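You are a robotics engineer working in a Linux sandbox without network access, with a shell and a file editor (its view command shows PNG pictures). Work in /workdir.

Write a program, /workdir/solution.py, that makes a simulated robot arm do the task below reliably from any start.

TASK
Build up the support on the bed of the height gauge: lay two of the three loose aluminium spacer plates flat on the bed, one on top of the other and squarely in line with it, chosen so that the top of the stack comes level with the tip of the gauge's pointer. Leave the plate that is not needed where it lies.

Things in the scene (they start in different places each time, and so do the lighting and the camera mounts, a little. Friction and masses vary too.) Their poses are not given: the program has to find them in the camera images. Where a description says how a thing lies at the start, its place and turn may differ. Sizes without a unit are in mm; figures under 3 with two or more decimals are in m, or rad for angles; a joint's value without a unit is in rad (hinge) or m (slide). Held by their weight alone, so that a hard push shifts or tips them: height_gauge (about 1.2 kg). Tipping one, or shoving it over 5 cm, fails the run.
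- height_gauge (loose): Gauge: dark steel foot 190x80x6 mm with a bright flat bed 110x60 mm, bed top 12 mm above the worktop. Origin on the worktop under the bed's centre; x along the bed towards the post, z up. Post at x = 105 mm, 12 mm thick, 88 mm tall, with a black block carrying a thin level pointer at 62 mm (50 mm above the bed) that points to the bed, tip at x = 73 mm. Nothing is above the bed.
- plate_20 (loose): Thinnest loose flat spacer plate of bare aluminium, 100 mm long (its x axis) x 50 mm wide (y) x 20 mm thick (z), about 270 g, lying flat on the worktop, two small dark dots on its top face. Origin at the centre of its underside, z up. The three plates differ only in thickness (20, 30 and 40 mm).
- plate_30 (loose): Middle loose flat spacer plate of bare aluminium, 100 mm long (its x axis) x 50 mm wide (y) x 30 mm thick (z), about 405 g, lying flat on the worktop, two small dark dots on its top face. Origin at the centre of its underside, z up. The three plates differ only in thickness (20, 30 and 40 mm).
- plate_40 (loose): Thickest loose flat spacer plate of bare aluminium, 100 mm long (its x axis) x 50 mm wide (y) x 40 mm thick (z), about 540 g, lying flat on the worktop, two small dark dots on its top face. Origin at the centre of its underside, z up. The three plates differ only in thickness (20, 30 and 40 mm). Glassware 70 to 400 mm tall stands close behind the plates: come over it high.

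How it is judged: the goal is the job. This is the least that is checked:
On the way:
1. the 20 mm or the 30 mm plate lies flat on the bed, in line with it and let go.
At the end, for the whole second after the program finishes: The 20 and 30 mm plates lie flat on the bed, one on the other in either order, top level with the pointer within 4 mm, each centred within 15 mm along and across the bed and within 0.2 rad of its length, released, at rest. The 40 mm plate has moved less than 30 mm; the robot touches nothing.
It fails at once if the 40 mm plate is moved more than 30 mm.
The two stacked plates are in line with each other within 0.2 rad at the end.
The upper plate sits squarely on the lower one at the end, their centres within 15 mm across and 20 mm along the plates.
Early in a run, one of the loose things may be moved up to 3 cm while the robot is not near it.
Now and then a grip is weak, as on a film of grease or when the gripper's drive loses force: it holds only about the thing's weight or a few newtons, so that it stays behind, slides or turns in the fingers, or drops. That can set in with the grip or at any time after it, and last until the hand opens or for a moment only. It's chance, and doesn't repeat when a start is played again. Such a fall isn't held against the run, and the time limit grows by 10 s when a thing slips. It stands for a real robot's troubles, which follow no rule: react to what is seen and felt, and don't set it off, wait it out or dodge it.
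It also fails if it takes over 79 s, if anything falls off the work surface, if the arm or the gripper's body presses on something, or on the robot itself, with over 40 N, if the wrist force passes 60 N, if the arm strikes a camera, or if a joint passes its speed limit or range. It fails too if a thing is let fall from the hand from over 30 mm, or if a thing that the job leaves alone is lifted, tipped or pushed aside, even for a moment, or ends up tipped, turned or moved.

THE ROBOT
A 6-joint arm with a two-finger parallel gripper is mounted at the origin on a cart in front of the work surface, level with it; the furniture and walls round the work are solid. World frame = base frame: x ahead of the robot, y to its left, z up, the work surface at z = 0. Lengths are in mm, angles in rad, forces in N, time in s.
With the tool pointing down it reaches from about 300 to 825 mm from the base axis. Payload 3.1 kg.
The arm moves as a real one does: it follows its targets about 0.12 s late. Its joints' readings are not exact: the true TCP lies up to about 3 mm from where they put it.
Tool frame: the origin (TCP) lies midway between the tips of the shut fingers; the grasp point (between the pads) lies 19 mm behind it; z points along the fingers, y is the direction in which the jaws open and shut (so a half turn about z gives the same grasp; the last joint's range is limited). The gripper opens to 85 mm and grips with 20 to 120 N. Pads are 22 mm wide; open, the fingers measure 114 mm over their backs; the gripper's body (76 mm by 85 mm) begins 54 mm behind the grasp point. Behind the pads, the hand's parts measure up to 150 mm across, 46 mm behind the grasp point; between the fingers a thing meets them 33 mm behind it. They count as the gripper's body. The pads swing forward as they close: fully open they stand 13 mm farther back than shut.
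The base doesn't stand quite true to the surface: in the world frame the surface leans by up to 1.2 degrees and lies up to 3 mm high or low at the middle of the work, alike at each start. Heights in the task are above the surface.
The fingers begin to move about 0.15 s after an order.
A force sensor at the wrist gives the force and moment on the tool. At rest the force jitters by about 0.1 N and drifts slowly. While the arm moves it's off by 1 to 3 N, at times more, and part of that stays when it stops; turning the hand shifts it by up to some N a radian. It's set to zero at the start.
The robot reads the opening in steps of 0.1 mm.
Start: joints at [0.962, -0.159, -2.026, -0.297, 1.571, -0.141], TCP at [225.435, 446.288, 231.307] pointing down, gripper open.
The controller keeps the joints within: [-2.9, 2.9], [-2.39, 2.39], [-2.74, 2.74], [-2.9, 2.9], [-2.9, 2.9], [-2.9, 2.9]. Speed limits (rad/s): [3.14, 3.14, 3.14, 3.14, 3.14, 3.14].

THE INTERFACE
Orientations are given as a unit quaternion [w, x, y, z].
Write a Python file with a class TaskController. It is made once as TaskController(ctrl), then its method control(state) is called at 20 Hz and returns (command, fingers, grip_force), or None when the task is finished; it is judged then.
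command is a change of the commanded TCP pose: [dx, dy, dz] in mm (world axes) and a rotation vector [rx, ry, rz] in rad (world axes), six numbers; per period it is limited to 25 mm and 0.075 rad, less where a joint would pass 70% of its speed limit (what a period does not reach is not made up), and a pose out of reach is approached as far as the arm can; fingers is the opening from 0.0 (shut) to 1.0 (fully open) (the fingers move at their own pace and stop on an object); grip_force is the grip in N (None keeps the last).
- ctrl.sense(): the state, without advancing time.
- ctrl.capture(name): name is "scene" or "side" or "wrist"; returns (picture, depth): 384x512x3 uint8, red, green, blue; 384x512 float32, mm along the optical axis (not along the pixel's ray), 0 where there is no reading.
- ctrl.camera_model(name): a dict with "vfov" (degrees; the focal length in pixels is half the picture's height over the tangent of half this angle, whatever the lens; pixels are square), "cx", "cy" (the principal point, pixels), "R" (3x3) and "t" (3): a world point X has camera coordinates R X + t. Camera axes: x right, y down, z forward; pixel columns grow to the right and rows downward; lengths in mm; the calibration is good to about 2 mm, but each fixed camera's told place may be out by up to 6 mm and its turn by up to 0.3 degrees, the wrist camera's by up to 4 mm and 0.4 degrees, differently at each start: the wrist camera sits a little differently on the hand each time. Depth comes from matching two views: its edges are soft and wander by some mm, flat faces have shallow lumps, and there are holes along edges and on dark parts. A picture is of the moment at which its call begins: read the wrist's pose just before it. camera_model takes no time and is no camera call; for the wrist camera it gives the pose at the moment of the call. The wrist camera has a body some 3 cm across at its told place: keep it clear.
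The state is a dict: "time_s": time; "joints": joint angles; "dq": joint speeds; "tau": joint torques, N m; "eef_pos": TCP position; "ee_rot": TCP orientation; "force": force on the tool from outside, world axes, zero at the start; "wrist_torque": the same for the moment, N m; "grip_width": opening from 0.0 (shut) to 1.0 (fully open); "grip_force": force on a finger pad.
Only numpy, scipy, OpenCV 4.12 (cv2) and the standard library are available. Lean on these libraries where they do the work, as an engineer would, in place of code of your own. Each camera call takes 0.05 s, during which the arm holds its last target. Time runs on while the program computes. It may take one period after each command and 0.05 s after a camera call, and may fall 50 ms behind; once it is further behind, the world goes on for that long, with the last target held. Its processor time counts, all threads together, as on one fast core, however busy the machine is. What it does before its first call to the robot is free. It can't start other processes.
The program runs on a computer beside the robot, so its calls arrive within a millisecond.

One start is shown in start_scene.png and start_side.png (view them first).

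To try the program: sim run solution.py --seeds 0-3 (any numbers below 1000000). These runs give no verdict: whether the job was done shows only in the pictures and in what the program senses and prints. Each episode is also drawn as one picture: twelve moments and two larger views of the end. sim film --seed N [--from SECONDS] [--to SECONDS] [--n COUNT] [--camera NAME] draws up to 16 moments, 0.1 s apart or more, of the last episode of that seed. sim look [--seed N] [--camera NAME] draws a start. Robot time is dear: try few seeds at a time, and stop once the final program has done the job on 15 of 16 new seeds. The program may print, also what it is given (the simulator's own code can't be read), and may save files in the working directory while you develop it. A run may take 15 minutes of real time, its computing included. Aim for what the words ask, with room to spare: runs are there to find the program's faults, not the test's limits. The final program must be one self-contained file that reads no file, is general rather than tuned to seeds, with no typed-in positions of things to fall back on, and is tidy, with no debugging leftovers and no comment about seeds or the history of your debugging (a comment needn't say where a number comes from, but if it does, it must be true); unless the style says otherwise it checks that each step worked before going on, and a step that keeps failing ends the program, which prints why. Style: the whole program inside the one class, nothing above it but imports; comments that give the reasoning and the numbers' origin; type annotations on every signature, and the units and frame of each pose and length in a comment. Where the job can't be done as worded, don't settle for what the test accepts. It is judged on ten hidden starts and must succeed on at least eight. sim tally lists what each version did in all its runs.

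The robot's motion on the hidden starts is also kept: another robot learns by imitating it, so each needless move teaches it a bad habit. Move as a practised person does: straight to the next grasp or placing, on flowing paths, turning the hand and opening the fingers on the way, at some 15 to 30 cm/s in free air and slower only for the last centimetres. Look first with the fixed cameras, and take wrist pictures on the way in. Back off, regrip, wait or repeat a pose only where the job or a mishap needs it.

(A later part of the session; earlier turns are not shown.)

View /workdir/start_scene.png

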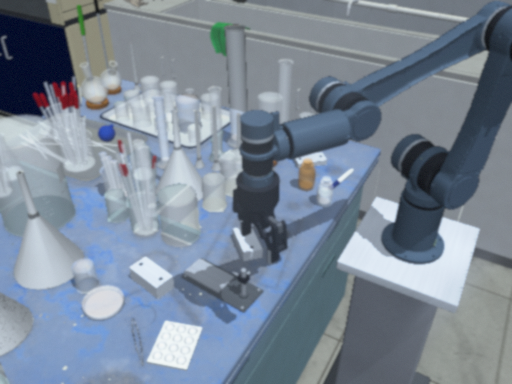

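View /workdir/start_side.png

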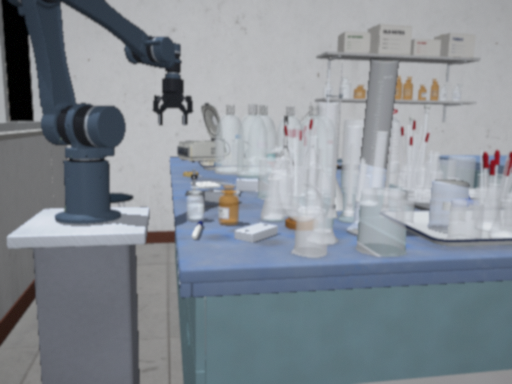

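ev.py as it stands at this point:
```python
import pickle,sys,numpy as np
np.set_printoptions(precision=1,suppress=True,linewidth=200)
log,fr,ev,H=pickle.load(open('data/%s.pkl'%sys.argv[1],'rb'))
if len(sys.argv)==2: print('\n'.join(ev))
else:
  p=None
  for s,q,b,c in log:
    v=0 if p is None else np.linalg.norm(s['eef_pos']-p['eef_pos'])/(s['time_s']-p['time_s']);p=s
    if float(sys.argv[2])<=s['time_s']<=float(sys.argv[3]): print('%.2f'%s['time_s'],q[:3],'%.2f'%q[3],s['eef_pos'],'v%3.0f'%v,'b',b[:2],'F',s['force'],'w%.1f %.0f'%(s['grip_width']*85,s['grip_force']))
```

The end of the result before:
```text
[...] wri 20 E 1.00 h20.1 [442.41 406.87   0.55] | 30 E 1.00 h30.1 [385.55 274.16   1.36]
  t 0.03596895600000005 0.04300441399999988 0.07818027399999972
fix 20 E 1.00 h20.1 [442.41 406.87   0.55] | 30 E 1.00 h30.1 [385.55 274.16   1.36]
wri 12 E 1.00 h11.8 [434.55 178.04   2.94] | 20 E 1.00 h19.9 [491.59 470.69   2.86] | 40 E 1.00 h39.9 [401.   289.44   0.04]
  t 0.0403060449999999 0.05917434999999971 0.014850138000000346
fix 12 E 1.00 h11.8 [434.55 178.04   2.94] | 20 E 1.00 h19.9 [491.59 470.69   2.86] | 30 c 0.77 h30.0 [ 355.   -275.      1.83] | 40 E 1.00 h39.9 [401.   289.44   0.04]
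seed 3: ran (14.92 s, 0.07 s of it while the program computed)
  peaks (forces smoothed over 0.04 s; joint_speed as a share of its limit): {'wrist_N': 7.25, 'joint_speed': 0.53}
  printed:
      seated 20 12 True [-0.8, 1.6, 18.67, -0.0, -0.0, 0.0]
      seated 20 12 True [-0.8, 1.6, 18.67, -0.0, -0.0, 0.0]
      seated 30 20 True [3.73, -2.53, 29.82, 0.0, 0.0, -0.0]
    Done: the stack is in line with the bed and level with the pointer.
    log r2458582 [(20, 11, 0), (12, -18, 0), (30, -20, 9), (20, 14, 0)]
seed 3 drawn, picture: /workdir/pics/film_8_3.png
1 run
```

View /workdir/pics/film_8_3.png

```bash
cd /workdir; python3 ev.py r2458582; python3 ev.py r2458582 0 20
```

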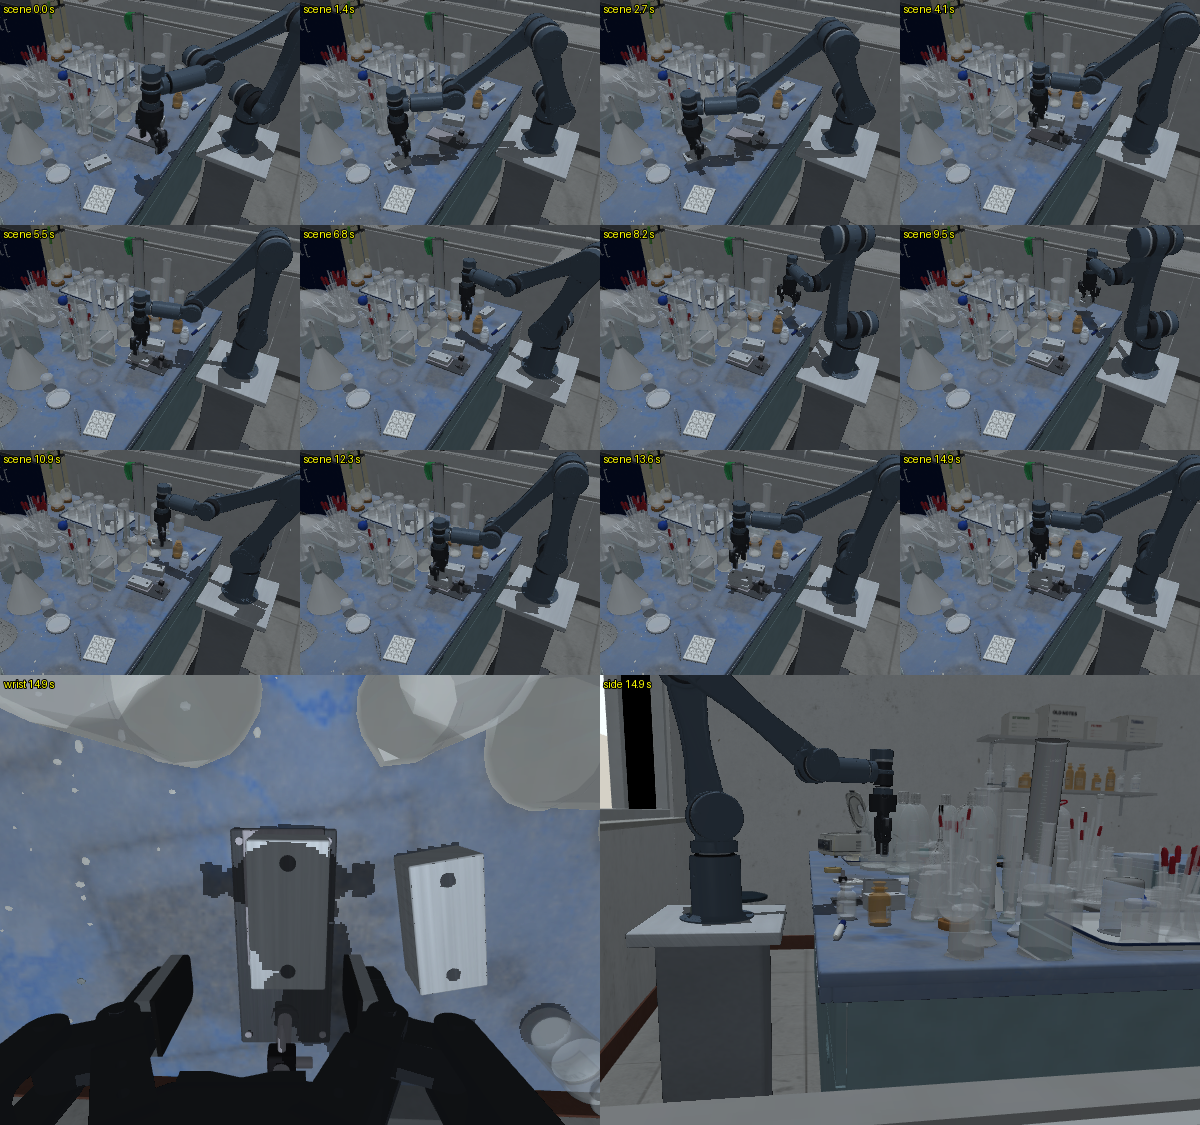

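```text
0.10 look(None) 186ms @[220. 445. 226.] 12E h12.0 [411.3, 205.15, -3.08] | 20E h20.0 [464.08, 445.06, 1.11]
     goal [463.88, 445.24, 9.27, 1.11, 0.01, 0.01] room 1.5 open 72 pen 0.0
0.78 look(20) 48ms @[305. 444. 177.] 12E h11.9 [411.06, 204.33, -3.1] | 20E h20.0 [463.99, 444.07, 1.1] | 30c h29.6 [395.0, -305.0, 1.57]
     goal [452.9, 422.82, 15.07, 1.1, 0.01, 0.01] room 11.0 open 72 pen 21.0
1.18 look(20) 31ms @[403. 430. 111.] 12E h11.9 [411.06, 204.33, -3.1] | 20E h20.1 [463.95, 442.96, 1.11] | 30c h29.3 [395.0, -305.0, 1.57]
     goal [463.75, 443.13, 9.07, 1.11, 0.01, 0.01] room 11.3 open 72 pen 0.0
1.48 look(20) 28ms @[458. 429.  58.] 12E h11.8 [411.06, 204.33, -3.1] | 20E h20.1 [464.18, 442.2, 1.1] | 30c h29.1 [395.0, -305.0, 1.57]
     goal [463.98, 442.36, 8.99, 1.1, 0.01, 0.01] room 11.3 open 72 pen 0.0
2.17 look(None) 41ms @[466. 446.  10.] 12E h11.8 [411.06, 204.33, -3.1] | 30c h29.1 [395.0, -305.0, 1.57] held [-3.66, -0.79, 15.5, 0.0, -0.0, 0.01]
     goal [414.93, 205.22, 19.58, 0.04, 0.01, 0.0] room -20.0 open 66 pen 0.0
3.12 look(12) 40ms @[451. 368. 129.] 12E h12.0 [411.06, 204.33, -3.1] | 30c h29.8 [395.0, -305.0, 1.57] held [-3.48, -0.79, 15.54, -0.02, -0.0, 0.01]
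     goal [414.72, 205.27, 19.53, 0.05, 0.01, 0.0] room -19.9 open 66 pen 0.0
3.52 look(12) 34ms @[430. 259. 129.] 12E h12.1 [409.11, 202.16, -3.1] | 30c h29.8 [395.0, -305.0, 1.57] | 40E h40.1 [406.16, 83.05, 0.24] held [-3.19, -0.71, 15.63, -0.01, -0.0, 0.01]
     goal [412.45, 202.99, 19.87, 0.05, 0.01, 0.0] room -17.7 open 66 pen 0.0
4.12 look(12) 45ms @[411. 209.  73.] 12E h13.4 [409.0, 201.18, -3.08] | 30c h29.6 [395.0, -305.0, 1.57] | 40E h40.1 [405.37, 83.16, 0.24] held [-3.86, -0.56, 15.57, -0.0, -0.0, 0.01]
     goal [413.02, 201.92, 21.52, 0.06, 0.01, 0.0] room -18.1 open 66 pen 0.0
5.17 look(20) 38ms @[412. 200.  19.] 12E h13.4 [409.0, 201.18, -3.08] | 20E h32.1 [410.08, 199.4, 0.05] | 30c h29.7 [395.0, -305.0, 1.57] | 40E h40.2 [404.71, 82.63, 0.25]
     goal [394.66, -304.7, 1.43, 1.57, 0.01, 0.01] room 10.0 open 72 pen 0.0
6.67 look(30) 58ms @[408.  10. 120.] 12E h13.5 [409.0, 201.18, -3.08] | 20E h32.0 [409.61, 199.46, 0.06] | 30c h30.6 [396.0, -287.91, 1.43] | 40E h40.1 [403.53, 81.69, 0.24]
     goal [395.64, -287.69, 4.29, 1.43, 0.01, 0.01] room 10.0 open 72 pen 0.0
7.08 look(30) 31ms @[ 398. -101.  117.] 12E h14.4 [409.0, 201.18, -3.08] | 20E h32.9 [409.61, 199.46, 0.06] | 30c h30.4 [396.0, -287.91, 1.43] | 40E h40.1 [401.7, 82.73, 0.26]
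     goal [395.64, -287.69, 4.29, 1.43, 0.01, 0.01] room 10.0 open 72 pen 0.0
7.47 look(30) 21ms @[ 395. -206.  116.] 12E h15.7 [409.0, 201.18, -3.08] | 20E h34.2 [409.61, 199.46, 0.06] | 30E h30.1 [394.4, -287.51, 1.42] | 40E h41.1 [401.7, 82.73, 0.26]
     goal [394.06, -287.43, 9.58, 1.42, 0.0, 0.02] room -27.0 open 72 pen 9.0
8.18 look(30) 25ms @[ 395. -291.   61.] 12E h16.9 [409.0, 201.18, -3.08] | 20E h35.4 [409.61, 199.46, 0.06] | 30E h30.1 [393.28, -287.65, 1.41] | 40E h42.2 [401.7, 82.73, 0.26]
     goal [392.92, -287.58, 8.97, 1.41, 0.0, 0.02] room -19.9 open 72 pen 9.0
8.88 look(None) 32ms @[ 395. -285.   10.] 12E h16.8 [409.0, 201.18, -3.08] | 20E h35.3 [409.61, 199.46, 0.06] | 40E h42.2 [401.7, 82.73, 0.26] held [-1.73, -0.84, 18.84, 0.01, -0.0, -0.0]
     goal [411.41, 200.3, 46.72, 0.06, 0.01, 0.02] room -6.0 open 66 pen 0.0
10.47 look(20) 28ms @[ 401. -103.  137.] 12E h14.4 [409.0, 201.18, -3.08] | 20E h32.9 [409.61, 199.46, 0.06] | 40E h40.1 [402.08, 81.84, 0.25] held [-1.82, -0.87, 18.88, -0.0, -0.0, -0.0]
     goal [411.5, 200.36, 46.68, 0.07, 0.01, 0.01] room -9.6 open 66 pen 0.0
11.07 look(20) 31ms @[402.  63. 127.] 12E h13.3 [409.0, 201.18, -3.08] | 20E h32.1 [408.99, 198.83, 0.06] | 40E h40.1 [404.19, 82.01, 0.24] held [-2.41, -0.64, 18.87, -0.01, -0.0, -0.0]
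     goal [411.5, 199.51, 46.93, 0.06, 0.01, 0.01] room 1.8 open 66 pen 0.0
11.43 look(20) 45ms @[405. 155. 129.] 12E h13.3 [409.0, 201.18, -3.08] | 20E h32.3 [409.56, 199.0, 0.06] | 40E h40.1 [404.64, 83.03, 0.24] held [-2.06, -0.98, 18.83, 0.01, -0.0, 0.0]
     goal [411.71, 199.96, 47.19, 0.05, 0.01, 0.01] room 13.5 open 66 pen 0.0
11.93 look(20) 36ms @[414. 210. 102.] 12E h13.4 [409.0, 201.18, -3.08] | 20E h32.4 [409.56, 199.0, 0.06] | 40E h40.1 [405.27, 82.93, 0.24] held [-1.82, -1.05, 18.84, 0.01, -0.0, 0.0]
     goal [411.47, 200.02, 47.19, 0.05, 0.01, 0.01] room 13.7 open 66 pen 0.0
13.57 look(30) 33ms @[412. 200. 123.] 12E h13.4 [409.0, 201.18, -3.08] | 20E h32.4 [409.56, 199.0, 0.06] | 30E h62.2 [413.78, 196.36, 0.06] | 40E h40.1 [405.17, 83.16, 0.24]
0.00 [227.7 446.3 229.1] 1.10 [220.4 444.5 226.1] v  0 b [0. 0.] F [0. 0. 0.] w85.0 0
0.28 [232.2 446.3 224.6] 1.10 [220.4 444.5 226.1] v  0 b [0. 0.] F [-0.1  0.1 -0.1] w85.0 0
0.33 [238.9 446.2 218.3] 1.10 [220.6 444.6 226.2] v  5 b [0. 0.] F [-1.1 -0.1 -1. ] w85.0 0
0.38 [247.9 446.2 212. ] 1.10 [223.6 445.9 227.2] v 68 b [0. 0.] F [-1.1  0.1  0.4] w85.0 0
0.42 [259.2 446.1 205.7] 1.10 [229.  447.1 225.8] v115 b [0. 0.] F [-0.7  0.5  0.6] w79.5 0
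0.47 [272.6 446.1 199.3] 1.10 [235.9 447.2 221. ] v169 b [0. 0.] F [-1.  -1.5  0.5] w73.1 0
0.53 [285.9 446.  192.7] 1.10 [244.5 447.  214.7] v213 b [0. 0.] F [-0.9 -0.4  0.5] w72.1 0
0.57 [299.1 446.  185.9] 1.10 [255.  446.3 207.4] v256 b [0. 0.] F [-1.3  1.1  2.4] w72.1 0
0.62 [312.2 445.9 178.9] 1.10 [266.1 444.6 198. ] v294 b [0. 0.] F [-0.8  0.2  0.8] w71.9 0
0.68 [325.1 445.9 171.6] 1.10 [278.6 443.8 190. ] v296 b [0. 0.] F [-0.3  0.5 -0.6] w71.9 0
0.72 [344.4 445.8 160.4] 1.10 [291.7 443.9 183.6] v292 b [0. 0.] F [-0.2  1.2  0.2] w71.9 0
0.78 [362.6 441.9 148.2] 1.10 [304.8 444.1 176.9] v296 b [0. 0.] F [-1.  -1.  -0.9] w71.9 0
0.88 [374.4 439.4 139.5] 1.10 [332.6 441.5 160.9] v322 b [0. 0.] F [ 0.7  0.3 -2.1] w71.9 0
0.93 [385.9 437.  130.4] 1.10 [346.3 439.4 155.3] v298 b [0. 0.] F [0.4 0.  1.2] w71.9 0
0.97 [397.1 434.6 121.1] 1.10 [358.7 437.9 147.6] v295 b [0. 0.] F [ 0.7  0.7 -0.1] w71.9 0
1.02 [408.5 432.2 111.7] 1.10 [370.1 435.6 138.2] v298 b [0. 0.] F [-0.3  1.  -0.3] w71.9 0
1.07 [419.3 429.9 101.9] 1.10 [381.2 433.4 128.9] v293 b [0. 0.] F [ 0.1  0.1 -1.3] w71.9 0
1.12 [433.4 426.9  87.6] 1.10 [392.2 431.4 119.8] v289 b [0. 0.] F [ 0.2 -0.2 -1. ] w71.9 0
1.18 [446.7 429.   75.4] 1.10 [403.1 429.6 110.5] v287 b [0. 0.] F [ 0.3 -0.4  0.4] w71.9 0
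1.27 [454.2 432.1  67.2] 1.10 [422.  425.   89.7] v285 b [0. 0.] F [-1.3 -1.4 -2.7] w71.9 0
1.32 [459.7 436.2  59.7] 1.10 [432.5 423.6  82.9] v251 b [0. 0.] F [ 0.3 -0.9  1.1] w71.9 0
1.38 [462.9 440.1  50. ] 1.10 [442.9 424.4  75.2] v258 b [ 0.  -1.4] F [ 0.1 -0.5  1.5] w71.9 0
1.43 [463.7 443.1  34.2] 1.11 [451.5 425.4  66.5] v246 b [ 0.  -2.6] F [ 1.3 -0.5  0.4] w71.9 0
1.48 [464.  442.4  23.1] 1.10 [458.1 428.7  58.2] v222 b [ 0.  -2.6] F [ 2.6 -1.4  0.3] w71.9 0
1.57 [464.  442.4  17.9] 1.10 [461.4 436.3  37.2] v226 b [-0.5 -2.6] F [-0.6 -0.9 -2.2] w71.9 0
1.62 [464.  442.4  14.1] 1.10 [461.6 438.5  29.8] v153 b [-0.9 -3.6] F [-0.1 -0.2  0.5] w71.9 0
1.68 [464.  442.4  11.2] 1.10 [461.2 440.5  23.1] v141 b [-1.4 -3.8] F [ 0.6 -0.1  0.3] w71.9 0
1.73 [464.  442.4   9.2] 1.10 [460.3 442.2  16.8] v131 b [-2.1 -3.5] F [-1.9  3.3 -0. ] w71.9 0
1.77 [464.  442.4   9.2] 1.10 [462.3 441.3  12.6] v 95 b [-2.1 -3.5] F [ 0.5 -0.5 -0.6] w71.9 0
1.82 [464.  442.4   9.2] 1.10 [463.6 442.1  10.2] v 57 b [-2.1 -3.5] F [ 0.3 -0.4 -0.3] w71.9 0
1.88 [464.  442.4   9.2] 1.10 [464.2 443.2   8.9] v 36 b [-2.1 -3.5] F [ 0.4 -0.4 -0.9] w71.9 0
1.93 [464.  442.4   9.2] 1.10 [464.5 444.2   8.7] v 21 b [-2.1 -3.5] F [-0.2 -0.  -0.5] w71.9 0
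1.98 [464.  442.4   9.2] 1.10 [465.4 444.5   9. ] v 19 b [-2.1 -3.5] F [ 0.4 -0.5 -0. ] w66.3 0
2.02 [464.  442.4   9.2] 1.10 [465.6 445.    9.2] v 12 b [-2.1 -3.5] F [-0.1 -0.   0.1] w59.2 0
2.08 [464.  442.4   9.2] 1.10 [465.6 445.4   9.3] v  7 b [-2.1 -3.5] F [-0.3  0.2 -0.2] w51.8 0
2.12 [464.  442.4   9.2] 1.10 [465.9 446.1   9.9] v 20 b [-2.1 -3.5] F [ 1.1  0.3 -0.6] w48.9 34
2.17 [464.  442.4   9.4] 1.10 [465.8 446.1   9.6] v  6 b [-2.1 -3.5] F [ 0.1  0.1 -1.6] w48.9 34
2.27 [464.  442.4  11.9] 1.10 [465.8 446.1   9.6] v  1 b [-2.1 -3.5] F [-0.6 -0.6  1.8] w48.9 34
2.33 [464.  442.4  16.6] 1.10 [465.8 446.1   9.5] v  0 b [-2.1 -3.5] F [-0.7 -0.7  2.2] w48.9 34
2.38 [464.  442.4  23.6] 1.10 [465.8 446.1   9.6] v  0 b [-2.1 -3.5] F [-0.2 -0.3  1.7] w48.9 34
2.42 [464.  442.4  32.8] 1.10 [465.4 445.8   9.6] v 11 b [-2.1 -3.5] F [ 1.1  0.3 -2.2] w48.9 34
2.48 [464.  442.4  44.2] 1.10 [464.  444.6  11. ] v 46 b [-2.1 -3.5] F [-0.1 -0.3 -5.3] w48.9 33
2.52 [464.  442.4  57.7] 1.10 [463.5 444.3  16.9] v118 b [-2.1 -3.5] F [-1.  -0.4 -4.1] w48.9 33
2.58 [463.5 440.2  69. ] 1.09 [463.9 444.5  26.1] v183 b [-2.1 -3.5] F [-0.2 -0.3 -4.5] w48.9 33
2.62 [462.6 435.7  79.4] 1.07 [464.2 444.8  37.3] v225 b [-2.1 -3.5] F [ 1.4 -0.1 -5.2] w48.9 33
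2.67 [461.2 429.1  89.3] 1.04 [464.4 444.9  50. ] v253 b [-2.1 -3.5] F [ 1.1  1.  -4. ] w48.9 33
2.73 [459.4 420.3  98.6] 1.00 [463.8 444.2  62.4] v249 b [-2.1 -3.5] F [ 0.2  0.4 -3.1] w48.9 33
2.77 [457.1 409.3 107. ] 0.95 [463.8 442.6  75.4] v262 b [-2.1 -3.5] F [ 0.   2.8 -2.4] w48.9 33
2.83 [454.5 396.7 114.4] 0.90 [463.9 437.4  87.9] v270 b [-2.1 -3.5] F [ 0.1  3.1 -0.8] w48.9 33
2.88 [451.8 383.5 120.5] 0.84 [462.4 429.2  97.7] v259 b [-2.1 -3.5] F [ 0.7 -0.1 -3. ] w48.9 34
2.92 [449.1 370.3 125. ] 0.78 [460.2 418.7 106.1] v272 b [-2.1 -3.5] F [-0.4  0.9 -3.2] w48.9 33
2.98 [446.3 357.  127.7] 0.72 [458.  406.8 113.8] v288 b [-2.1 -3.5] F [ 0.3 -0.4 -2.9] w48.9 33
3.02 [443.6 343.8 128.5] 0.66 [455.7 394.2 120.5] v289 b [-2.1 -3.5] F [-0.2 -0.6 -1.7] w48.9 33
3.08 [439.5 324.  128.6] 0.57 [453.3 381.2 125.6] v283 b [-2.1 -3.5] F [-2.3 -1.  -1.6] w48.9 33
3.12 [435.4 304.2 127.8] 0.48 [450.7 368.  128.8] v277 b [-2.1 -3.5] F [-1.3  1.6 -2.6] w48.9 33
3.23 [432.6 290.9 127.8] 0.43 [446.6 340.1 129.7] v281 b [-2.1 -3.5] F [ 3.  -4.9 -2.4] w48.9 33
3.27 [429.8 277.7 127.8] 0.37 [444.  329.9 129.2] v211 b [-2.1 -3.5] F [ 1.4  1.4 -3.5] w48.9 33
3.33 [427.1 264.5 127.8] 0.31 [440.2 317.5 128.8] v259 b [-2.1 -3.5] F [ 1.1 -0.6 -2. ] w48.9 33
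3.38 [424.3 251.3 127.8] 0.25 [435.9 304.2 128.8] v281 b [-2.1 -3.5] F [-2.7  2.8 -3.1] w48.9 33
3.42 [421.9 239.8 127.8] 0.20 [433.5 288.4 128.9] v319 b [-2.1 -3.5] F [-1.2  0.3 -2.1] w48.9 33
3.48 [418.9 225.5 127.8] 0.14 [431.7 272.5 129. ] v320 b [-2.1 -3.5] F [-0.4  0.2 -1.9] w48.9 33
3.52 [415.7 214.4 128. ] 0.10 [429.5 258.6 129.2] v280 b [-2.1 -3.5] F [ 0.   0.5 -2.9] w48.9 33
3.62 [414.2 209.1 127.9] 0.07 [426.2 234.6 129.6] v243 b [-2.1 -3.5] F [ 0.7 -1.  -2.6] w48.9 33
3.67 [413.1 205.4 125.6] 0.06 [424.8 226.  129.8] v173 b [-2.1 -3.5] F [ 0.2 -0.5 -2.5] w48.9 33
3.73 [412.5 203.3 121. ] 0.05 [422.5 219.4 130.1] v140 b [-0.3 -3.5] F [-0.2 -0.  -1.9] w48.9 33
3.77 [412.5 203.  114.2] 0.05 [420.9 213.6 129.7] v120 b [ 0.8 -3.5] F [ 1.  -0.7 -0.7] w48.9 33
3.83 [412.5 203.  105.1] 0.05 [418.8 209.2 126.9] v114 b [ 1.4 -3.5] F [ 1.1 -2.3 -2. ] w48.9 33
3.88 [412.5 203.   93.7] 0.05 [416.2 207.5 122.5] v108 b [ 1.7 -3.5] F [-1.3 -0.3 -3.1] w48.9 33
3.92 [412.5 203.   80.2] 0.05 [415.2 207.2 117.6] v101 b [ 2.  -2.5] F [ 0.7  0.2 -0.3] w48.9 33
3.98 [412.5 203.   66.7] 0.05 [414.5 207.8 109.6] v160 b [ 2.3 -1.5] F [ 0.2 -1.3 -0.3] w48.9 33
4.03 [412.5 203.   55.5] 0.05 [413.2 209.   98.8] v220 b [ 2.3 -0.5] F [ 0.8 -1.  -1.7] w48.9 33
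4.08 [412.5 203.   42.6] 0.05 [411.6 210.6  86.1] v258 b [2.  0.8] F [-1.   0.1 -2.6] w48.9 34
4.12 [413.  201.9  34.6] 0.06 [411.3 208.7  73.1] v262 b [1.8 1.5] F [-0.  -0.5 -3.4] w48.9 33
4.22 [413.  201.9  31. ] 0.06 [410.1 205.5  50.7] v227 b [1.3 1.9] F [-0.6 -0.9 -6.1] w48.9 33
4.28 [413.  201.9  28.3] 0.06 [411.4 205.2  45.3] v111 b [1.1 2.4] F [ 1.4  0.2 -2. ] w48.9 33
4.33 [413.  201.9  26.2] 0.06 [412.1 204.6  39.9] v109 b [1.  2.9] F [ 0.8 -0.6 -3.7] w48.9 33
4.38 [413.  201.9  24.5] 0.06 [412.1 203.7  35.2] v 95 b [0.8 3.1] F [-0.1 -0.4 -3.6] w48.9 33
4.42 [413.  201.9  23.2] 0.06 [412.5 203.2  32.1] v 63 b [0.8 3.2] F [ 0.   0.4 -2.9] w48.9 33
4.47 [413.  201.9  22.3] 0.06 [412.9 202.4  29.7] v 52 b [0.8 3.2] F [ 0.2  0.2 -2.4] w48.9 33
4.53 [413.  201.9  21.5] 0.06 [412.9 201.7  27.4] v 47 b [0.8 3.1] F [-0.1  0.2 -2.8] w48.9 33
4.58 [413.  201.9  20.9] 0.06 [412.8 201.   25.6] v 39 b [0.7 2.9] F [-0.1  0.  -2.7] w48.9 33
4.62 [413.  201.9  20.3] 0.06 [412.7 200.6  24.1] v 30 b [0.7 2.6] F [-0.3  0.  -2.7] w48.9 33
4.67 [413.  201.9  19.7] 0.06 [412.7 200.3  23. ] v 24 b [0.6 2.3] F [ 0.  -0.1 -2.8] w48.9 33
4.72 [413.  201.9  19.1] 0.06 [412.7 200.1  22. ] v 19 b [0.6 2. ] F [ 0.   0.1 -2.9] w48.9 33
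4.78 [413.  201.9  18.5] 0.06 [412.7 200.   21.2] v 17 b [0.5 1.7] F [-0.2 -0.2 -2.9] w48.9 33
4.83 [413.  201.9  17.9] 0.06 [412.7 200.1  20.4] v 16 b [0.5 1.4] F [-0.1  0.2 -2.8] w48.9 33
4.88 [413.  201.9  20.6] 0.06 [413.2 200.3  20.1] v 12 b [0.5 1.4] F [ 0.1 -0.1  0.8] w48.9 34
4.92 [413.  201.9  20.6] 0.06 [413.7 200.6  20.1] v 12 b [0.5 1.4] F [-0.6 -0.4  5.7] w48.9 34
4.97 [413.  201.9  20.6] 0.06 [413.7 200.6  20.1] v  0 b [0.5 1.4] F [-0.5 -0.7  5. ] w48.9 34
5.03 [413.  201.9  20.6] 0.06 [413.7 200.6  20.1] v  0 b [0.5 1.4] F [ 0.3 -0.5  4.2] w48.9 34
5.08 [413.  201.9  22.9] 0.06 [412.6 200.3  19. ] v 32 b [0.4 1. ] F [-0.  -0.8 -0.8] w54.7 0
5.12 [413.  201.9  27.4] 0.06 [412.5 200.2  19. ] v  2 b [0.3 0.7] F [ 0.6 -0.2 -0.1] w62.0 0
5.17 [413.  201.9  34.1] 0.06 [412.  200.1  19.5] v 13 b [0.3 0.7] F [ 0.1 -0.3 -0.8] w65.8 0
5.28 [413.  201.9  43.1] 0.06 [412.1 200.1  24.3] v 48 b [0.3 0.7] F [0.9 0.3 0.3] w66.0 0
5.33 [413.  201.9  54.4] 0.06 [410.8 199.5  26.4] v 50 b [0.3 0.7] F [ 0.1 -0.8 -1.8] w66.0 0
5.38 [413.  201.9  67.9] 0.06 [409.9 199.3  31.4] v103 b [0.3 0.7] F [ 0.6 -0.1 -0.6] w66.0 0
5.42 [413.  201.9  80.4] 0.06 [409.1 199.   38.9] v150 b [0.3 0.7] F [-0.2 -0.1 -0.9] w71.2 0
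5.47 [413.  201.9  91.3] 0.06 [409.2 199.1  49.4] v210 b [0.3 0.7] F [-0.2  0.3 -1.6] w71.9 0
5.53 [413.  201.9 100.4] 0.06 [409.9 199.3  61.9] v249 b [0.3 0.7] F [-0.3 -0.  -0.5] w71.9 0
5.58 [413.  201.9 107.9] 0.06 [410.5 199.7  74.3] v249 b [0.3 0.7] F [ 0.6 -0.1  0.5] w71.9 0
5.62 [413.  201.9 113.7] 0.06 [410.9 199.7  85.4] v223 b [0.3 0.7] F [ 0.4 -0.4  0.8] w71.9 0
5.67 [413.  201.9 117.8] 0.06 [411.  199.8  94.9] v190 b [0.3 0.7] F [-0.1  0.   1. ] w71.9 0
5.72 [412.9 199.7 120.2] 0.07 [411.  199.8 102.7] v156 b [0.3 0.7] F [-0.6  0.   1.6] w71.9 0
5.78 [412.8 195.2 120.7] 0.08 [410.9 199.8 108.8] v122 b [0.3 0.7] F [ 0.6 -0.5  0.5] w71.9 0
5.83 [412.5 188.4 120.6] 0.10 [410.6 199.6 113.2] v 89 b [0.3 0.7] F [0.4 0.3 0.3] w71.9 0
5.88 [412.2 179.4 120.6] 0.13 [409.9 199.2 116. ] v 58 b [0.3 0.7] F [-1.4  4.5  0.2] w71.9 0
5.92 [411.8 168.2 120.5] 0.16 [410.7 195.4 118.4] v 90 b [0.3 0.7] F [-1.6  2.3 -1.2] w71.9 0
5.97 [411.3 154.7 120.4] 0.20 [412.7 189.7 121.5] v137 b [0.3 0.7] F [1.  1.7 1.2] w71.9 0
6.03 [410.8 141.2 120.2] 0.24 [412.8 181.2 122. ] v169 b [0.3 0.7] F [-0.6  0.3 -0.3] w71.9 0
6.08 [410.3 127.7 120.1] 0.28 [412.3 170.4 121.8] v217 b [0.3 0.7] F [-0.  -0.1 -0.1] w71.9 0
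6.12 [409.8 114.2 119.9] 0.32 [412.  158.  121.8] v247 b [0.3 0.7] F [ 0.4 -1.4 -0.6] w71.9 0
6.17 [409.4 100.7 119.8] 0.36 [411.7 145.  121.8] v261 b [0.3 0.7] F [-0.6 -1.4 -0.1] w71.9 0
6.22 [408.9  87.2 119.6] 0.40 [411.4 131.6 121.7] v267 b [0.3 0.7] F [-1.2  0.1 -0.7] w71.9 0
6.28 [408.4  73.8 119.5] 0.44 [411.  118.2 121.6] v269 b [0.3 0.7] F [-0.3  1.1 -0.5] w71.9 0
6.33 [407.9  60.3 119.3] 0.48 [410.6 104.7 121.5] v270 b [0.3 0.7] F [-0.9  0.1 -0.3] w71.9 0
6.38 [407.4  46.8 119.2] 0.52 [410.2  91.2 121.3] v270 b [0.3 0.7] F [-0.2  0.6 -1.3] w71.9 0
6.42 [406.9  33.3 119. ] 0.56 [409.8  77.7 121.2] v270 b [0.3 0.7] F [ 0.7 -0.1 -1.2] w71.9 0
6.47 [406.4  19.8 118.9] 0.60 [409.4  64.2 121.1] v270 b [0.3 0.7] F [ 0.1 -0.7  0.1] w71.9 0
6.53 [405.9   6.3 118.7] 0.64 [408.9  50.6 120.9] v272 b [0.3 0.7] F [-1.4 -0.5 -1. ] w71.9 0
6.58 [405.4  -7.2 118.5] 0.68 [408.5  37.  120.8] v272 b [0.3 0.7] F [-0.3  0.1  0.5] w71.9 0
6.62 [404.7 -27.4 118.4] 0.74 [408.1  23.5 120.7] v271 b [0.3 0.7] F [0.6 1.3 0.6] w71.9 0
6.67 [404.  -47.7 118.8] 0.80 [407.7   9.9 120.5] v271 b [0.3 0.7] F [ 0.1  2.  -0.3] w71.9 0
6.78 [403.5 -61.2 118.7] 0.83 [406.6 -20.  120.2] v300 b [0.3 0.7] F [ 1.3  0.6 -0. ] w71.9 0
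6.83 [403.1 -74.7 118.7] 0.87 [405.6 -31.3 120.1] v226 b [0.3 0.7] F [-0.8  0.6 -0.9] w71.9 0
6.88 [402.6 -88.1 118.6] 0.91 [404.6 -41.5 119.8] v205 b [0.3 0.7] F [-0.8  1.1 -0.2] w71.9 0
6.92 [ 402.1 -101.6  118.5] 0.94 [402.7 -56.4 118.4] v302 b [0.3 0.7] F [ 0.6 -0.3 -0.5] w71.9 0
6.97 [ 401.7 -115.1  118.4] 0.98 [401.  -72.5 117.8] v324 b [0.3 0.7] F [ 0.5  0.4 -0.3] w71.9 0
7.03 [ 400.9 -135.4  118.3] 1.03 [399.6 -87.5 117.5] v302 b [0.3 0.7] F [ 1.5 -1.6 -0.4] w71.9 0
7.08 [ 400.2 -155.6  118. ] 1.08 [ 398.4 -101.2  116.9] v276 b [0.3 0.7] F [ 0.2 -0.3 -0.2] w71.9 0
7.17 [ 399.8 -169.1  117.9] 1.12 [ 397.1 -128.5  116.7] v274 b [0.3 0.7] F [-1.  -1.  -0.7] w71.9 0
7.22 [ 399.3 -182.6  117.8] 1.16 [ 396.9 -139.7  116.6] v223 b [0.3 0.7] F [ 0.6  0.3 -0.6] w71.9 0
7.28 [ 398.8 -196.1  117.7] 1.19 [ 397.5 -150.4  116.4] v215 b [0.3 0.7] F [ 0.3  0.6 -0.8] w71.9 0
7.33 [ 398.4 -209.6  117.6] 1.23 [ 397.3 -163.9  116.3] v269 b [0.3 0.7] F [-0.2 -1.5  0.2] w71.9 0
7.38 [ 397.9 -223.1  117.5] 1.26 [ 396.3 -178.6  116.3] v296 b [0.3 0.7] F [-0.2 -0.4 -0. ] w71.9 0
7.42 [ 397.2 -243.3  117.4] 1.32 [ 395.7 -192.4  116.3] v276 b [0.3 0.7] F [ 0.2  0.7 -0.5] w71.9 0
7.47 [ 396.  -259.8  116.8] 1.36 [ 395.3 -205.8  116.2] v268 b [0.3 0.7] F [0.5 1.1 0.5] w71.9 0
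7.58 [ 395.4 -268.6  116.7] 1.38 [ 394.3 -233.5  116.2] v277 b [0.3 0.7] F [-0.1 -0.1 -0.6] w71.9 0
7.62 [ 394.9 -275.8  116.6] 1.40 [ 391.9 -247.1  116. ] v276 b [0.3 0.7] F [ 0.9  0.  -0.4] w71.9 0
7.67 [ 394.5 -281.3  116.6] 1.41 [ 391.6 -257.   115.6] v198 b [0.3 0.7] F [-0.1 -1.1 -0.2] w71.9 0
7.72 [ 394.2 -285.1  114.3] 1.42 [ 390.6 -266.8  115.4] v198 b [-1.   0.7] F [ 0.  -1.6 -0.1] w71.9 0
7.78 [ 394.1 -287.2  109.7] 1.42 [ 389.9 -274.7  115.3] v158 b [-2.   0.7] F [-0.7 -1.7 -0.2] w71.9 0
7.83 [ 394.1 -287.4  102.9] 1.42 [ 390.1 -280.7  114.9] v122 b [-2.6  0.7] F [-0.6 -1.7  0.8] w71.9 0
7.88 [ 394.1 -287.4   93.8] 1.42 [ 390.8 -285.1  113. ] v 97 b [-2.9  0.7] F [-0.3 -1.3  1.4] w71.9 0
7.92 [ 394.1 -287.4   82.5] 1.42 [ 391.7 -287.7  108.9] v 97 b [-3.2  0.7] F [-1.1 -0.2  0.9] w71.9 0
7.97 [ 394.1 -287.4   69. ] 1.42 [ 393.6 -290.1  104.2] v113 b [-3.1 -0. ] F [-0.5  0.1  0.1] w71.9 0
8.03 [ 394.1 -287.4   55.7] 1.42 [ 395.7 -292.2   98. ] v138 b [-2.6 -1. ] F [-0.3 -0.6  2.6] w71.9 0
8.07 [ 394.1 -287.4   44. ] 1.42 [ 396.1 -292.5   87.2] v216 b [-2.2 -1.9] F [ 1.  -0.6  1.2] w71.9 0
8.12 [ 394.1 -287.4   29.8] 1.42 [ 395.6 -292.1   74.3] v259 b [-2.1 -2.5] F [ 0.3 -0.8  0.8] w71.9 0
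8.18 [ 392.9 -287.6   20.1] 1.41 [ 395.  -291.4   61.4] v258 b [-2. -3.] F [-0.1 -0.7 -0.6] w71.9 0
8.28 [ 392.9 -287.6   15.9] 1.41 [ 392.7 -289.6   37.8] v238 b [-2.4 -3.4] F [-2.5  1.1 -2.7] w71.9 0
8.32 [ 392.9 -287.6   12.6] 1.41 [ 393.8 -289.7   31.9] v119 b [-2.2 -3.8] F [ 0.9 -0.6  1.3] w71.9 0
8.38 [ 392.9 -287.6   10. ] 1.41 [ 393.6 -289.2   25.3] v133 b [-2. -4.] F [ 0.1 -0.6  0.1] w71.9 0
8.43 [ 392.9 -287.6    9. ] 1.41 [ 392.9 -288.7   19.7] v112 b [-2.1 -4.1] F [-0.3 -0.8 -0.8] w71.9 0
8.47 [ 392.9 -287.6    9. ] 1.41 [ 392.9 -288.6   16.1] v 72 b [-2.1 -4.1] F [ 0.2 -0.2  0. ] w71.9 0
8.53 [ 392.9 -287.6    9. ] 1.41 [ 392.8 -288.5   13.5] v 54 b [-2.1 -4.1] F [ 0.3 -0.3 -0.6] w71.9 0
8.57 [ 392.9 -287.6    9. ] 1.41 [ 392.7 -288.2   11.8] v 35 b [-2.1 -4.1] F [ 0.2 -0.1 -0.5] w71.9 0
8.62 [ 392.9 -287.6    9. ] 1.41 [ 393.  -287.7   11. ] v 19 b [-2.1 -4.1] F [-0.  -0.1 -0.2] w71.9 0
8.68 [ 392.9 -287.6    9. ] 1.41 [ 393.4 -287.    10.6] v 18 b [-2.1 -4.1] F [ 0.1  0.  -0. ] w66.3 0
8.72 [ 392.9 -287.6    9. ] 1.41 [ 393.7 -286.4   10.3] v 17 b [-2.1 -4.1] F [ 0.2 -0.  -0.4] w59.2 0
8.78 [ 392.9 -287.6    9. ] 1.41 [ 394.  -285.7   10. ] v 14 b [-2.1 -4.1] F [0.5 2.2 2.5] w51.8 2
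8.82 [ 392.9 -287.6    9. ] 1.41 [ 394.5 -285.6   10.1] v 10 b [-2.1 -4.1] F [ 1.3 -1.5  0.1] w48.9 34
8.88 [ 392.9 -287.6   10.2] 1.41 [ 394.6 -285.4   10.2] v  6 b [-2.1 -4.1] F [-1.4 -1.3  2.7] w48.9 35
8.97 [ 392.9 -287.6   13.7] 1.41 [ 395.  -285.    10.1] v  5 b [-2.1 -4.1] F [-0.5 -1.6  4.4] w48.9 35
9.03 [ 392.9 -287.6   19.4] 1.41 [ 395.1 -284.9   10.1] v  4 b [-2.1 -4.1] F [-0.7 -1.5  4.5] w48.9 35
9.07 [ 392.9 -287.6   27.3] 1.41 [ 394.9 -284.3   10.2] v 13 b [-2.1 -4.1] F [ 1.5 -1.  -1.1] w48.9 34
9.12 [ 392.9 -287.6   37.5] 1.41 [ 393.4 -282.4   10.9] v 50 b [-2.1 -4.1] F [ 0.1 -0.  -6.9] w48.9 34
9.18 [ 392.9 -287.6   50. ] 1.41 [ 392.5 -281.3   14.7] v 82 b [-2.1 -4.1] F [ 0.4 -0.1 -6.1] w48.9 34
9.22 [ 392.9 -287.6   63.5] 1.41 [ 392.  -280.8   21.7] v140 b [-2.1 -4.1] F [ 0.4 -0.3 -5.3] w48.9 34
9.28 [ 392.9 -287.6   77. ] 1.41 [ 390.6 -279.3   29.6] v165 b [-2.1 -4.1] F [-1.4  0.  -6.2] w48.9 34
9.32 [ 392.9 -287.6   90.5] 1.41 [ 389.9 -278.5   39.9] v207 b [-2.1 -4.1] F [-1.4 -0.9 -6.3] w48.9 34
9.38 [ 392.9 -287.6  102.6] 1.41 [ 390.3 -278.9   52.8] v258 b [-2.1 -4.1] F [-1.5  0.4 -4.5] w48.9 34
9.43 [ 392.9 -287.6  113. ] 1.41 [ 390.9 -279.4   66.5] v273 b [-2.1 -4.1] F [-1.1 -0.2 -4.2] w48.9 34
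9.47 [ 392.9 -287.6  121.6] 1.41 [ 391.4 -279.8   79.7] v265 b [-2.1 -4.1] F [-0.3 -0.9 -3.5] w48.9 34
9.53 [ 392.9 -287.6  128.6] 1.41 [ 391.7 -280.1   91.9] v244 b [-2.1 -4.1] F [-0.2 -0.7 -2.9] w48.9 34
9.57 [ 393.  -285.3  134. ] 1.41 [ 391.9 -280.2  102.5] v214 b [-2.1 -4.1] F [ 0.1 -0.7 -2.6] w48.9 34
9.62 [ 393.2 -280.8  137.6] 1.40 [ 391.9 -280.3  111.5] v180 b [-2.1 -4.1] F [-0.3 -0.5 -3.1] w48.9 34
9.68 [ 393.4 -274.1  139.5] 1.38 [ 391.8 -279.7  118.8] v147 b [-2.1 -4.1] F [-0.3 -1.6 -3.1] w48.9 34
9.72 [ 393.8 -265.1  139.6] 1.35 [ 391.9 -277.6  124.5] v121 b [-2.1 -4.1] F [-0.3 -1.7 -3.7] w48.9 34
9.78 [ 394.2 -253.9  139.6] 1.32 [ 392.1 -273.5  128.6] v115 b [-2.1 -4.1] F [-1.3 -0.  -4.8] w48.9 34
9.82 [ 394.7 -240.4  139.6] 1.28 [ 393.9 -268.8  133.2] v138 b [-2.1 -4.1] F [ 0.2 -2.3 -3.5] w48.9 34
9.88 [ 395.2 -226.9  139.7] 1.25 [ 395.4 -261.2  136.3] v165 b [-2.1 -4.1] F [ 0.9 -2.4 -2.6] w48.9 34
9.93 [ 395.7 -213.4  139.6] 1.21 [ 395.7 -250.2  136.5] v221 b [-2.1 -4.1] F [ 0.8 -1.5 -3.6] w48.9 34
9.97 [ 396.2 -199.9  139.6] 1.17 [ 396.  -237.5  136.2] v254 b [-2.1 -4.1] F [ 0.2 -0.9 -6. ] w48.9 34
10.03 [ 396.8 -186.4  139.7] 1.13 [ 396.6 -224.5  136.4] v262 b [-2.1 -4.1] F [-0.7  0.9 -5.2] w48.9 34
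10.07 [ 397.3 -172.9  139.6] 1.10 [ 397.2 -211.1  136.5] v267 b [-2.1 -4.1] F [ 1.   1.1 -4.7] w48.9 34
10.12 [ 397.8 -159.4  139.7] 1.06 [ 397.8 -197.7  136.6] v269 b [-2.1 -4.1] F [-1.   0.9 -5.2] w48.9 34
10.18 [ 398.3 -145.9  139.7] 1.02 [ 398.3 -184.2  136.7] v269 b [-2.1 -4.1] F [-1.   0.  -4.6] w48.9 34
10.22 [ 398.8 -132.4  139.6] 0.98 [ 398.8 -170.8  136.8] v269 b [-2.1 -4.1] F [ 0.3 -0.6 -4.2] w48.9 34
10.28 [ 399.3 -119.   139.7] 0.95 [ 399.3 -157.3  136.8] v269 b [-2.1 -4.1] F [ 0.8 -1.  -4.2] w48.9 34
10.32 [ 399.8 -105.5  139.7] 0.91 [ 399.8 -143.8  136.9] v269 b [-2.1 -4.1] F [-0.8 -1.7 -4.8] w48.9 34
10.38 [400.3 -92.  139.6] 0.87 [ 400.3 -130.4  137. ] v269 b [-2.1 -4.1] F [-0.5  1.3 -4.5] w48.9 34
10.43 [401.1 -71.7 139.7] 0.81 [ 400.9 -116.9  137. ] v269 b [-2.1 -4.1] F [-1.5 -1.  -5.6] w48.9 34
10.47 [401.9 -51.5 141.4] 0.76 [ 401.4 -103.5  137.1] v270 b [-2.1 -4.1] F [-0.6 -0.6 -5.4] w48.9 34
10.57 [402.4 -38.  140.3] 0.72 [403.2 -72.6 137.2] v310 b [-2.1 -4.1] F [ 0.4  1.6 -5.4] w48.9 34
10.62 [402.9 -24.5 137.7] 0.68 [403.5 -60.7 137.5] v237 b [-2.1 -4.1] F [ 0.  -1.5 -6.8] w48.9 34
10.68 [403.4 -11.  134.9] 0.65 [404.  -49.4 138.1] v227 b [-2.1 -4.1] F [-0.4 -0.1 -5.1] w48.9 34
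10.72 [403.9   2.5 133.9] 0.61 [403.9 -37.2 137.3] v244 b [-2.1 -4.1] F [ 0.1 -6.1 -4.2] w48.9 34
10.78 [404.5  15.9 133.9] 0.57 [403.5 -20.8 134.5] v334 b [-2.1 -4.1] F [-0.1  3.3 -8.2] w48.9 34
10.82 [405.   29.4 133.9] 0.54 [403.6  -6.9 133.2] v279 b [-2.1 -4.1] F [-0.7  0.9 -5. ] w48.9 34
10.88 [405.5  42.9 133.9] 0.50 [404.3   7.5 132.8] v289 b [-2.1 -4.1] F [ 0.   0.2 -4.9] w48.9 34
10.93 [406.   56.4 133.9] 0.46 [404.5  22.  132.2] v289 b [-2.1 -4.1] F [ 0.1 -0.2 -3.4] w48.9 34
10.97 [406.5  69.9 133.9] 0.43 [403.7  36.4 130.8] v291 b [-2.1 -4.1] F [ 0.7  0.1 -4. ] w48.9 34
11.03 [407.3  90.1 133.9] 0.37 [402.4  50.1 128.7] v278 b [-2.1 -4.1] F [-1.4  0.2 -4.3] w48.9 34
11.07 [408.1 110.4 134.9] 0.31 [401.6  63.3 127.4] v267 b [-2.1 -4.1] F [-1.4  0.4 -6.5] w48.9 34
11.18 [408.6 123.9 134.9] 0.28 [402.3  90.7 127.7] v273 b [-2.1 -4.1] F [-1.   9.7 -4.8] w48.9 34
11.22 [409.1 137.4 134.9] 0.24 [402.8  98.7 127.8] v161 b [-2.1 -4.1] F [-0.8 -5.5 -4. ] w48.9 34
11.28 [409.6 150.8 134.9] 0.20 [404.2 110.5 128.1] v238 b [-2.1 -4.1] F [ 0.1 -0.4 -5.6] w48.9 34
11.32 [410.1 162.8 134.9] 0.17 [404.9 124.3 128.6] v277 b [-2.1 -4.1] F [-1.   0.3 -4.6] w48.9 34
11.38 [410.7 177.7 134.9] 0.12 [405.  140.  128.8] v314 b [-2.1 -4.1] F [ 1.1  0.6 -3.9] w48.9 34
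11.43 [411.2 189.  134.9] 0.09 [404.6 154.9 128.8] v297 b [-2.1 -4.1] F [ 0.4 -0.4 -4.4] w48.9 34
11.53 [411.4 194.3 134.9] 0.07 [404.6 178.7 128.7] v238 b [-2.1 -4.1] F [-0.9  0.8 -4.2] w48.9 34
11.57 [411.6 197.9 132.7] 0.06 [405.2 185.4 128.6] v135 b [-3.5 -4.1] F [ 0.1  0.1 -4.2] w48.9 34
11.62 [411.7 199.8 128.2] 0.05 [405.5 192.4 128.6] v141 b [-4.6 -4.1] F [ 0.2  0.3 -5.1] w48.9 34
11.68 [411.7 200.  121.4] 0.05 [406.1 199.9 128.4] v151 b [-5.3 -4.1] F [-0.5  2.1 -3.5] w48.9 34
11.72 [411.7 200.  112.4] 0.05 [407.4 204.2 126.6] v 97 b [-5.7 -4.1] F [ 0.1  1.2 -3.4] w48.9 34
11.78 [411.7 200.  101.2] 0.05 [409.1 206.9 123.2] v 93 b [-6.  -4.1] F [-1.6 -0.2 -5.6] w48.9 34
11.82 [411.7 200.   88.4] 0.05 [412.3 208.9 119.8] v102 b [-5.6 -1.9] F [ 0.7  0.2 -2.8] w48.9 34
11.88 [411.7 200.   73.6] 0.05 [414.1 210.  112.7] v148 b [-5.   0.1] F [ 1.6  1.2 -2.1] w48.9 34
11.93 [411.5 200.   63.8] 0.05 [413.9 209.7 101.7] v221 b [-4.7  1.4] F [ 0.8 -0.1 -3.2] w48.9 34
12.03 [411.5 200.   59.5] 0.05 [410.4 207.2  77.4] v246 b [-5.1  2.7] F [-1.8 -1.4 -9.2] w48.9 34
12.07 [411.5 200.   56.1] 0.05 [411.1 206.4  71.2] v127 b [-5.2  3.9] F [ 0.5 -0.4 -4.5] w48.9 34
12.12 [411.5 200.   53.5] 0.05 [411.4 205.7  65.1] v123 b [-5.1  4.8] F [ 0.9  0.2 -4.1] w48.9 34
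12.18 [411.5 200.   51.5] 0.05 [410.8 204.4  59.4] v118 b [-5.2  5.3] F [-0.5 -0.3 -5.3] w48.9 34
12.22 [411.5 200.   49.9] 0.05 [410.8 203.4  55.5] v 80 b [-5.4  5.7] F [-0.5 -0.4 -4.7] w48.9 34
12.28 [411.5 200.   48.7] 0.05 [411.4 202.3  52.9] v 57 b [-5.3  5.9] F [-0.6  0.3 -4.5] w48.9 34
12.32 [411.5 200.   47.8] 0.05 [412.5 200.8  51.1] v 51 b [-5.1  5.9] F [ 0.1 -0.1 -4.5] w48.9 34
12.38 [411.5 200.   47. ] 0.05 [413.4 199.5  49.8] v 43 b [-4.6  5.7] F [-0.1  0.2 -4.6] w48.9 34
12.43 [411.5 200.   46.4] 0.05 [414.1 198.3  48.7] v 36 b [-4.2  5.3] F [ 0.2 -0.3 -4.9] w48.9 34
12.47 [411.5 200.   45.8] 0.05 [414.5 197.4  47.8] v 27 b [-3.7  4.8] F [-0.1 -0.5 -4.7] w48.9 34
12.53 [411.5 200.   45.2] 0.05 [414.7 196.8  47.1] v 18 b [-3.2  4.2] F [-0.3 -0.5 -3.3] w48.9 34
12.57 [411.5 200.   47.5] 0.05 [415.  196.9  47. ] v  7 b [-3.2  4.2] F [-0.2 -0.3 -1.3] w48.9 34
12.62 [411.5 200.   47.5] 0.05 [415.2 197.1  46.9] v  6 b [-3.2  4.2] F [-0.5 -0.6  1.3] w48.9 35
12.68 [411.5 200.   47.5] 0.05 [415.2 197.1  46.9] v  0 b [-3.2  4.2] F [ 0.1 -0.1  0.4] w48.9 34
12.72 [411.5 200.   47.5] 0.05 [415.2 197.1  46.9] v  0 b [-3.2  4.2] F [-0.7 -0.   1.2] w48.9 35
12.78 [411.5 200.   49.7] 0.05 [415.1 196.7  46.7] v  8 b [-2.2  3.4] F [ 0.2 -0.2 -0. ] w54.9 0
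12.82 [411.5 200.   54.2] 0.05 [414.7 196.3  46.4] v 13 b [-1.7  2.7] F [ 0.1 -0.2 -0.6] w62.0 0
12.88 [411.5 200.   61. ] 0.05 [414.  196.1  46.7] v 17 b [-1.4  2.1] F [ 0.2  0.  -0.8] w65.8 0
12.93 [411.5 200.   70. ] 0.05 [413.  195.8  48.5] v 42 b [-1.3  1.4] F [ 0.9  0.2 -1.3] w66.0 0
12.97 [411.5 200.   81.2] 0.05 [411.5 195.4  51.8] v 72 b [-1.5  0.7] F [ 0.6  0.5 -0.8] w66.0 0
13.03 [411.5 200.   92.7] 0.05 [409.9 195.   56.7] v103 b [-1.9 -0.2] F [ 0.3 -0.5 -1.2] w66.0 0
13.07 [411.5 200.  102.4] 0.05 [409.6 195.3  64.7] v161 b [-2.2 -0.9] F [-0.2 -1.1 -0.6] w66.0 0
13.12 [411.5 200.  110.4] 0.05 [410.3 196.   75.2] v210 b [-2.3 -1.4] F [-0.4 -0.8  0.1] w66.0 0
13.18 [411.5 200.  116.8] 0.05 [411.4 196.9  86.1] v220 b [-2.2 -1.8] F [ 0.4 -0.1 -0.3] w66.0 0
13.22 [411.5 200.  121.4] 0.05 [412.1 197.6  96.1] v200 b [-2.  -2.1] F [-0.7 -0.2  0.4] w66.0 0
13.28 [411.5 200.  124.4] 0.05 [412.3 198.1 104.4] v167 b [-1.9 -2.4] F [-0.  -1.4  0.2] w66.0 0
13.32 [411.5 200.  125.6] 0.05 [412.4 198.5 111.1] v134 b [-1.7 -2.6] F [-0.1 -0.6  1.2] w66.0 0
13.38 [411.5 200.  125.6] 0.05 [412.3 198.7 116.1] v100 b [-1.7 -2.6] F [ 0.7 -0.8  1.5] w66.0 0
13.43 [411.5 200.  125.6] 0.05 [412.2 198.9 119.4] v 66 b [-1.7 -2.6] F [-0.2 -0.6  0.7] w66.0 0
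13.47 [411.5 200.  125.6] 0.05 [412.2 199.3 121.4] v 39 b [-1.7 -2.6] F [ 0.5 -0.5  0.2] w66.0 0
13.53 [411.5 200.  125.6] 0.05 [412.2 199.9 122.4] v 23 b [-1.7 -2.6] F [ 0.2 -0.3 -0.5] w66.0 0
13.57 [411.5 200.  125.6] 0.05 [412.2 200.4 122.9] v 15 b [-1.7 -2.6] F [-0.1 -0.2 -0.7] w66.0 0
```

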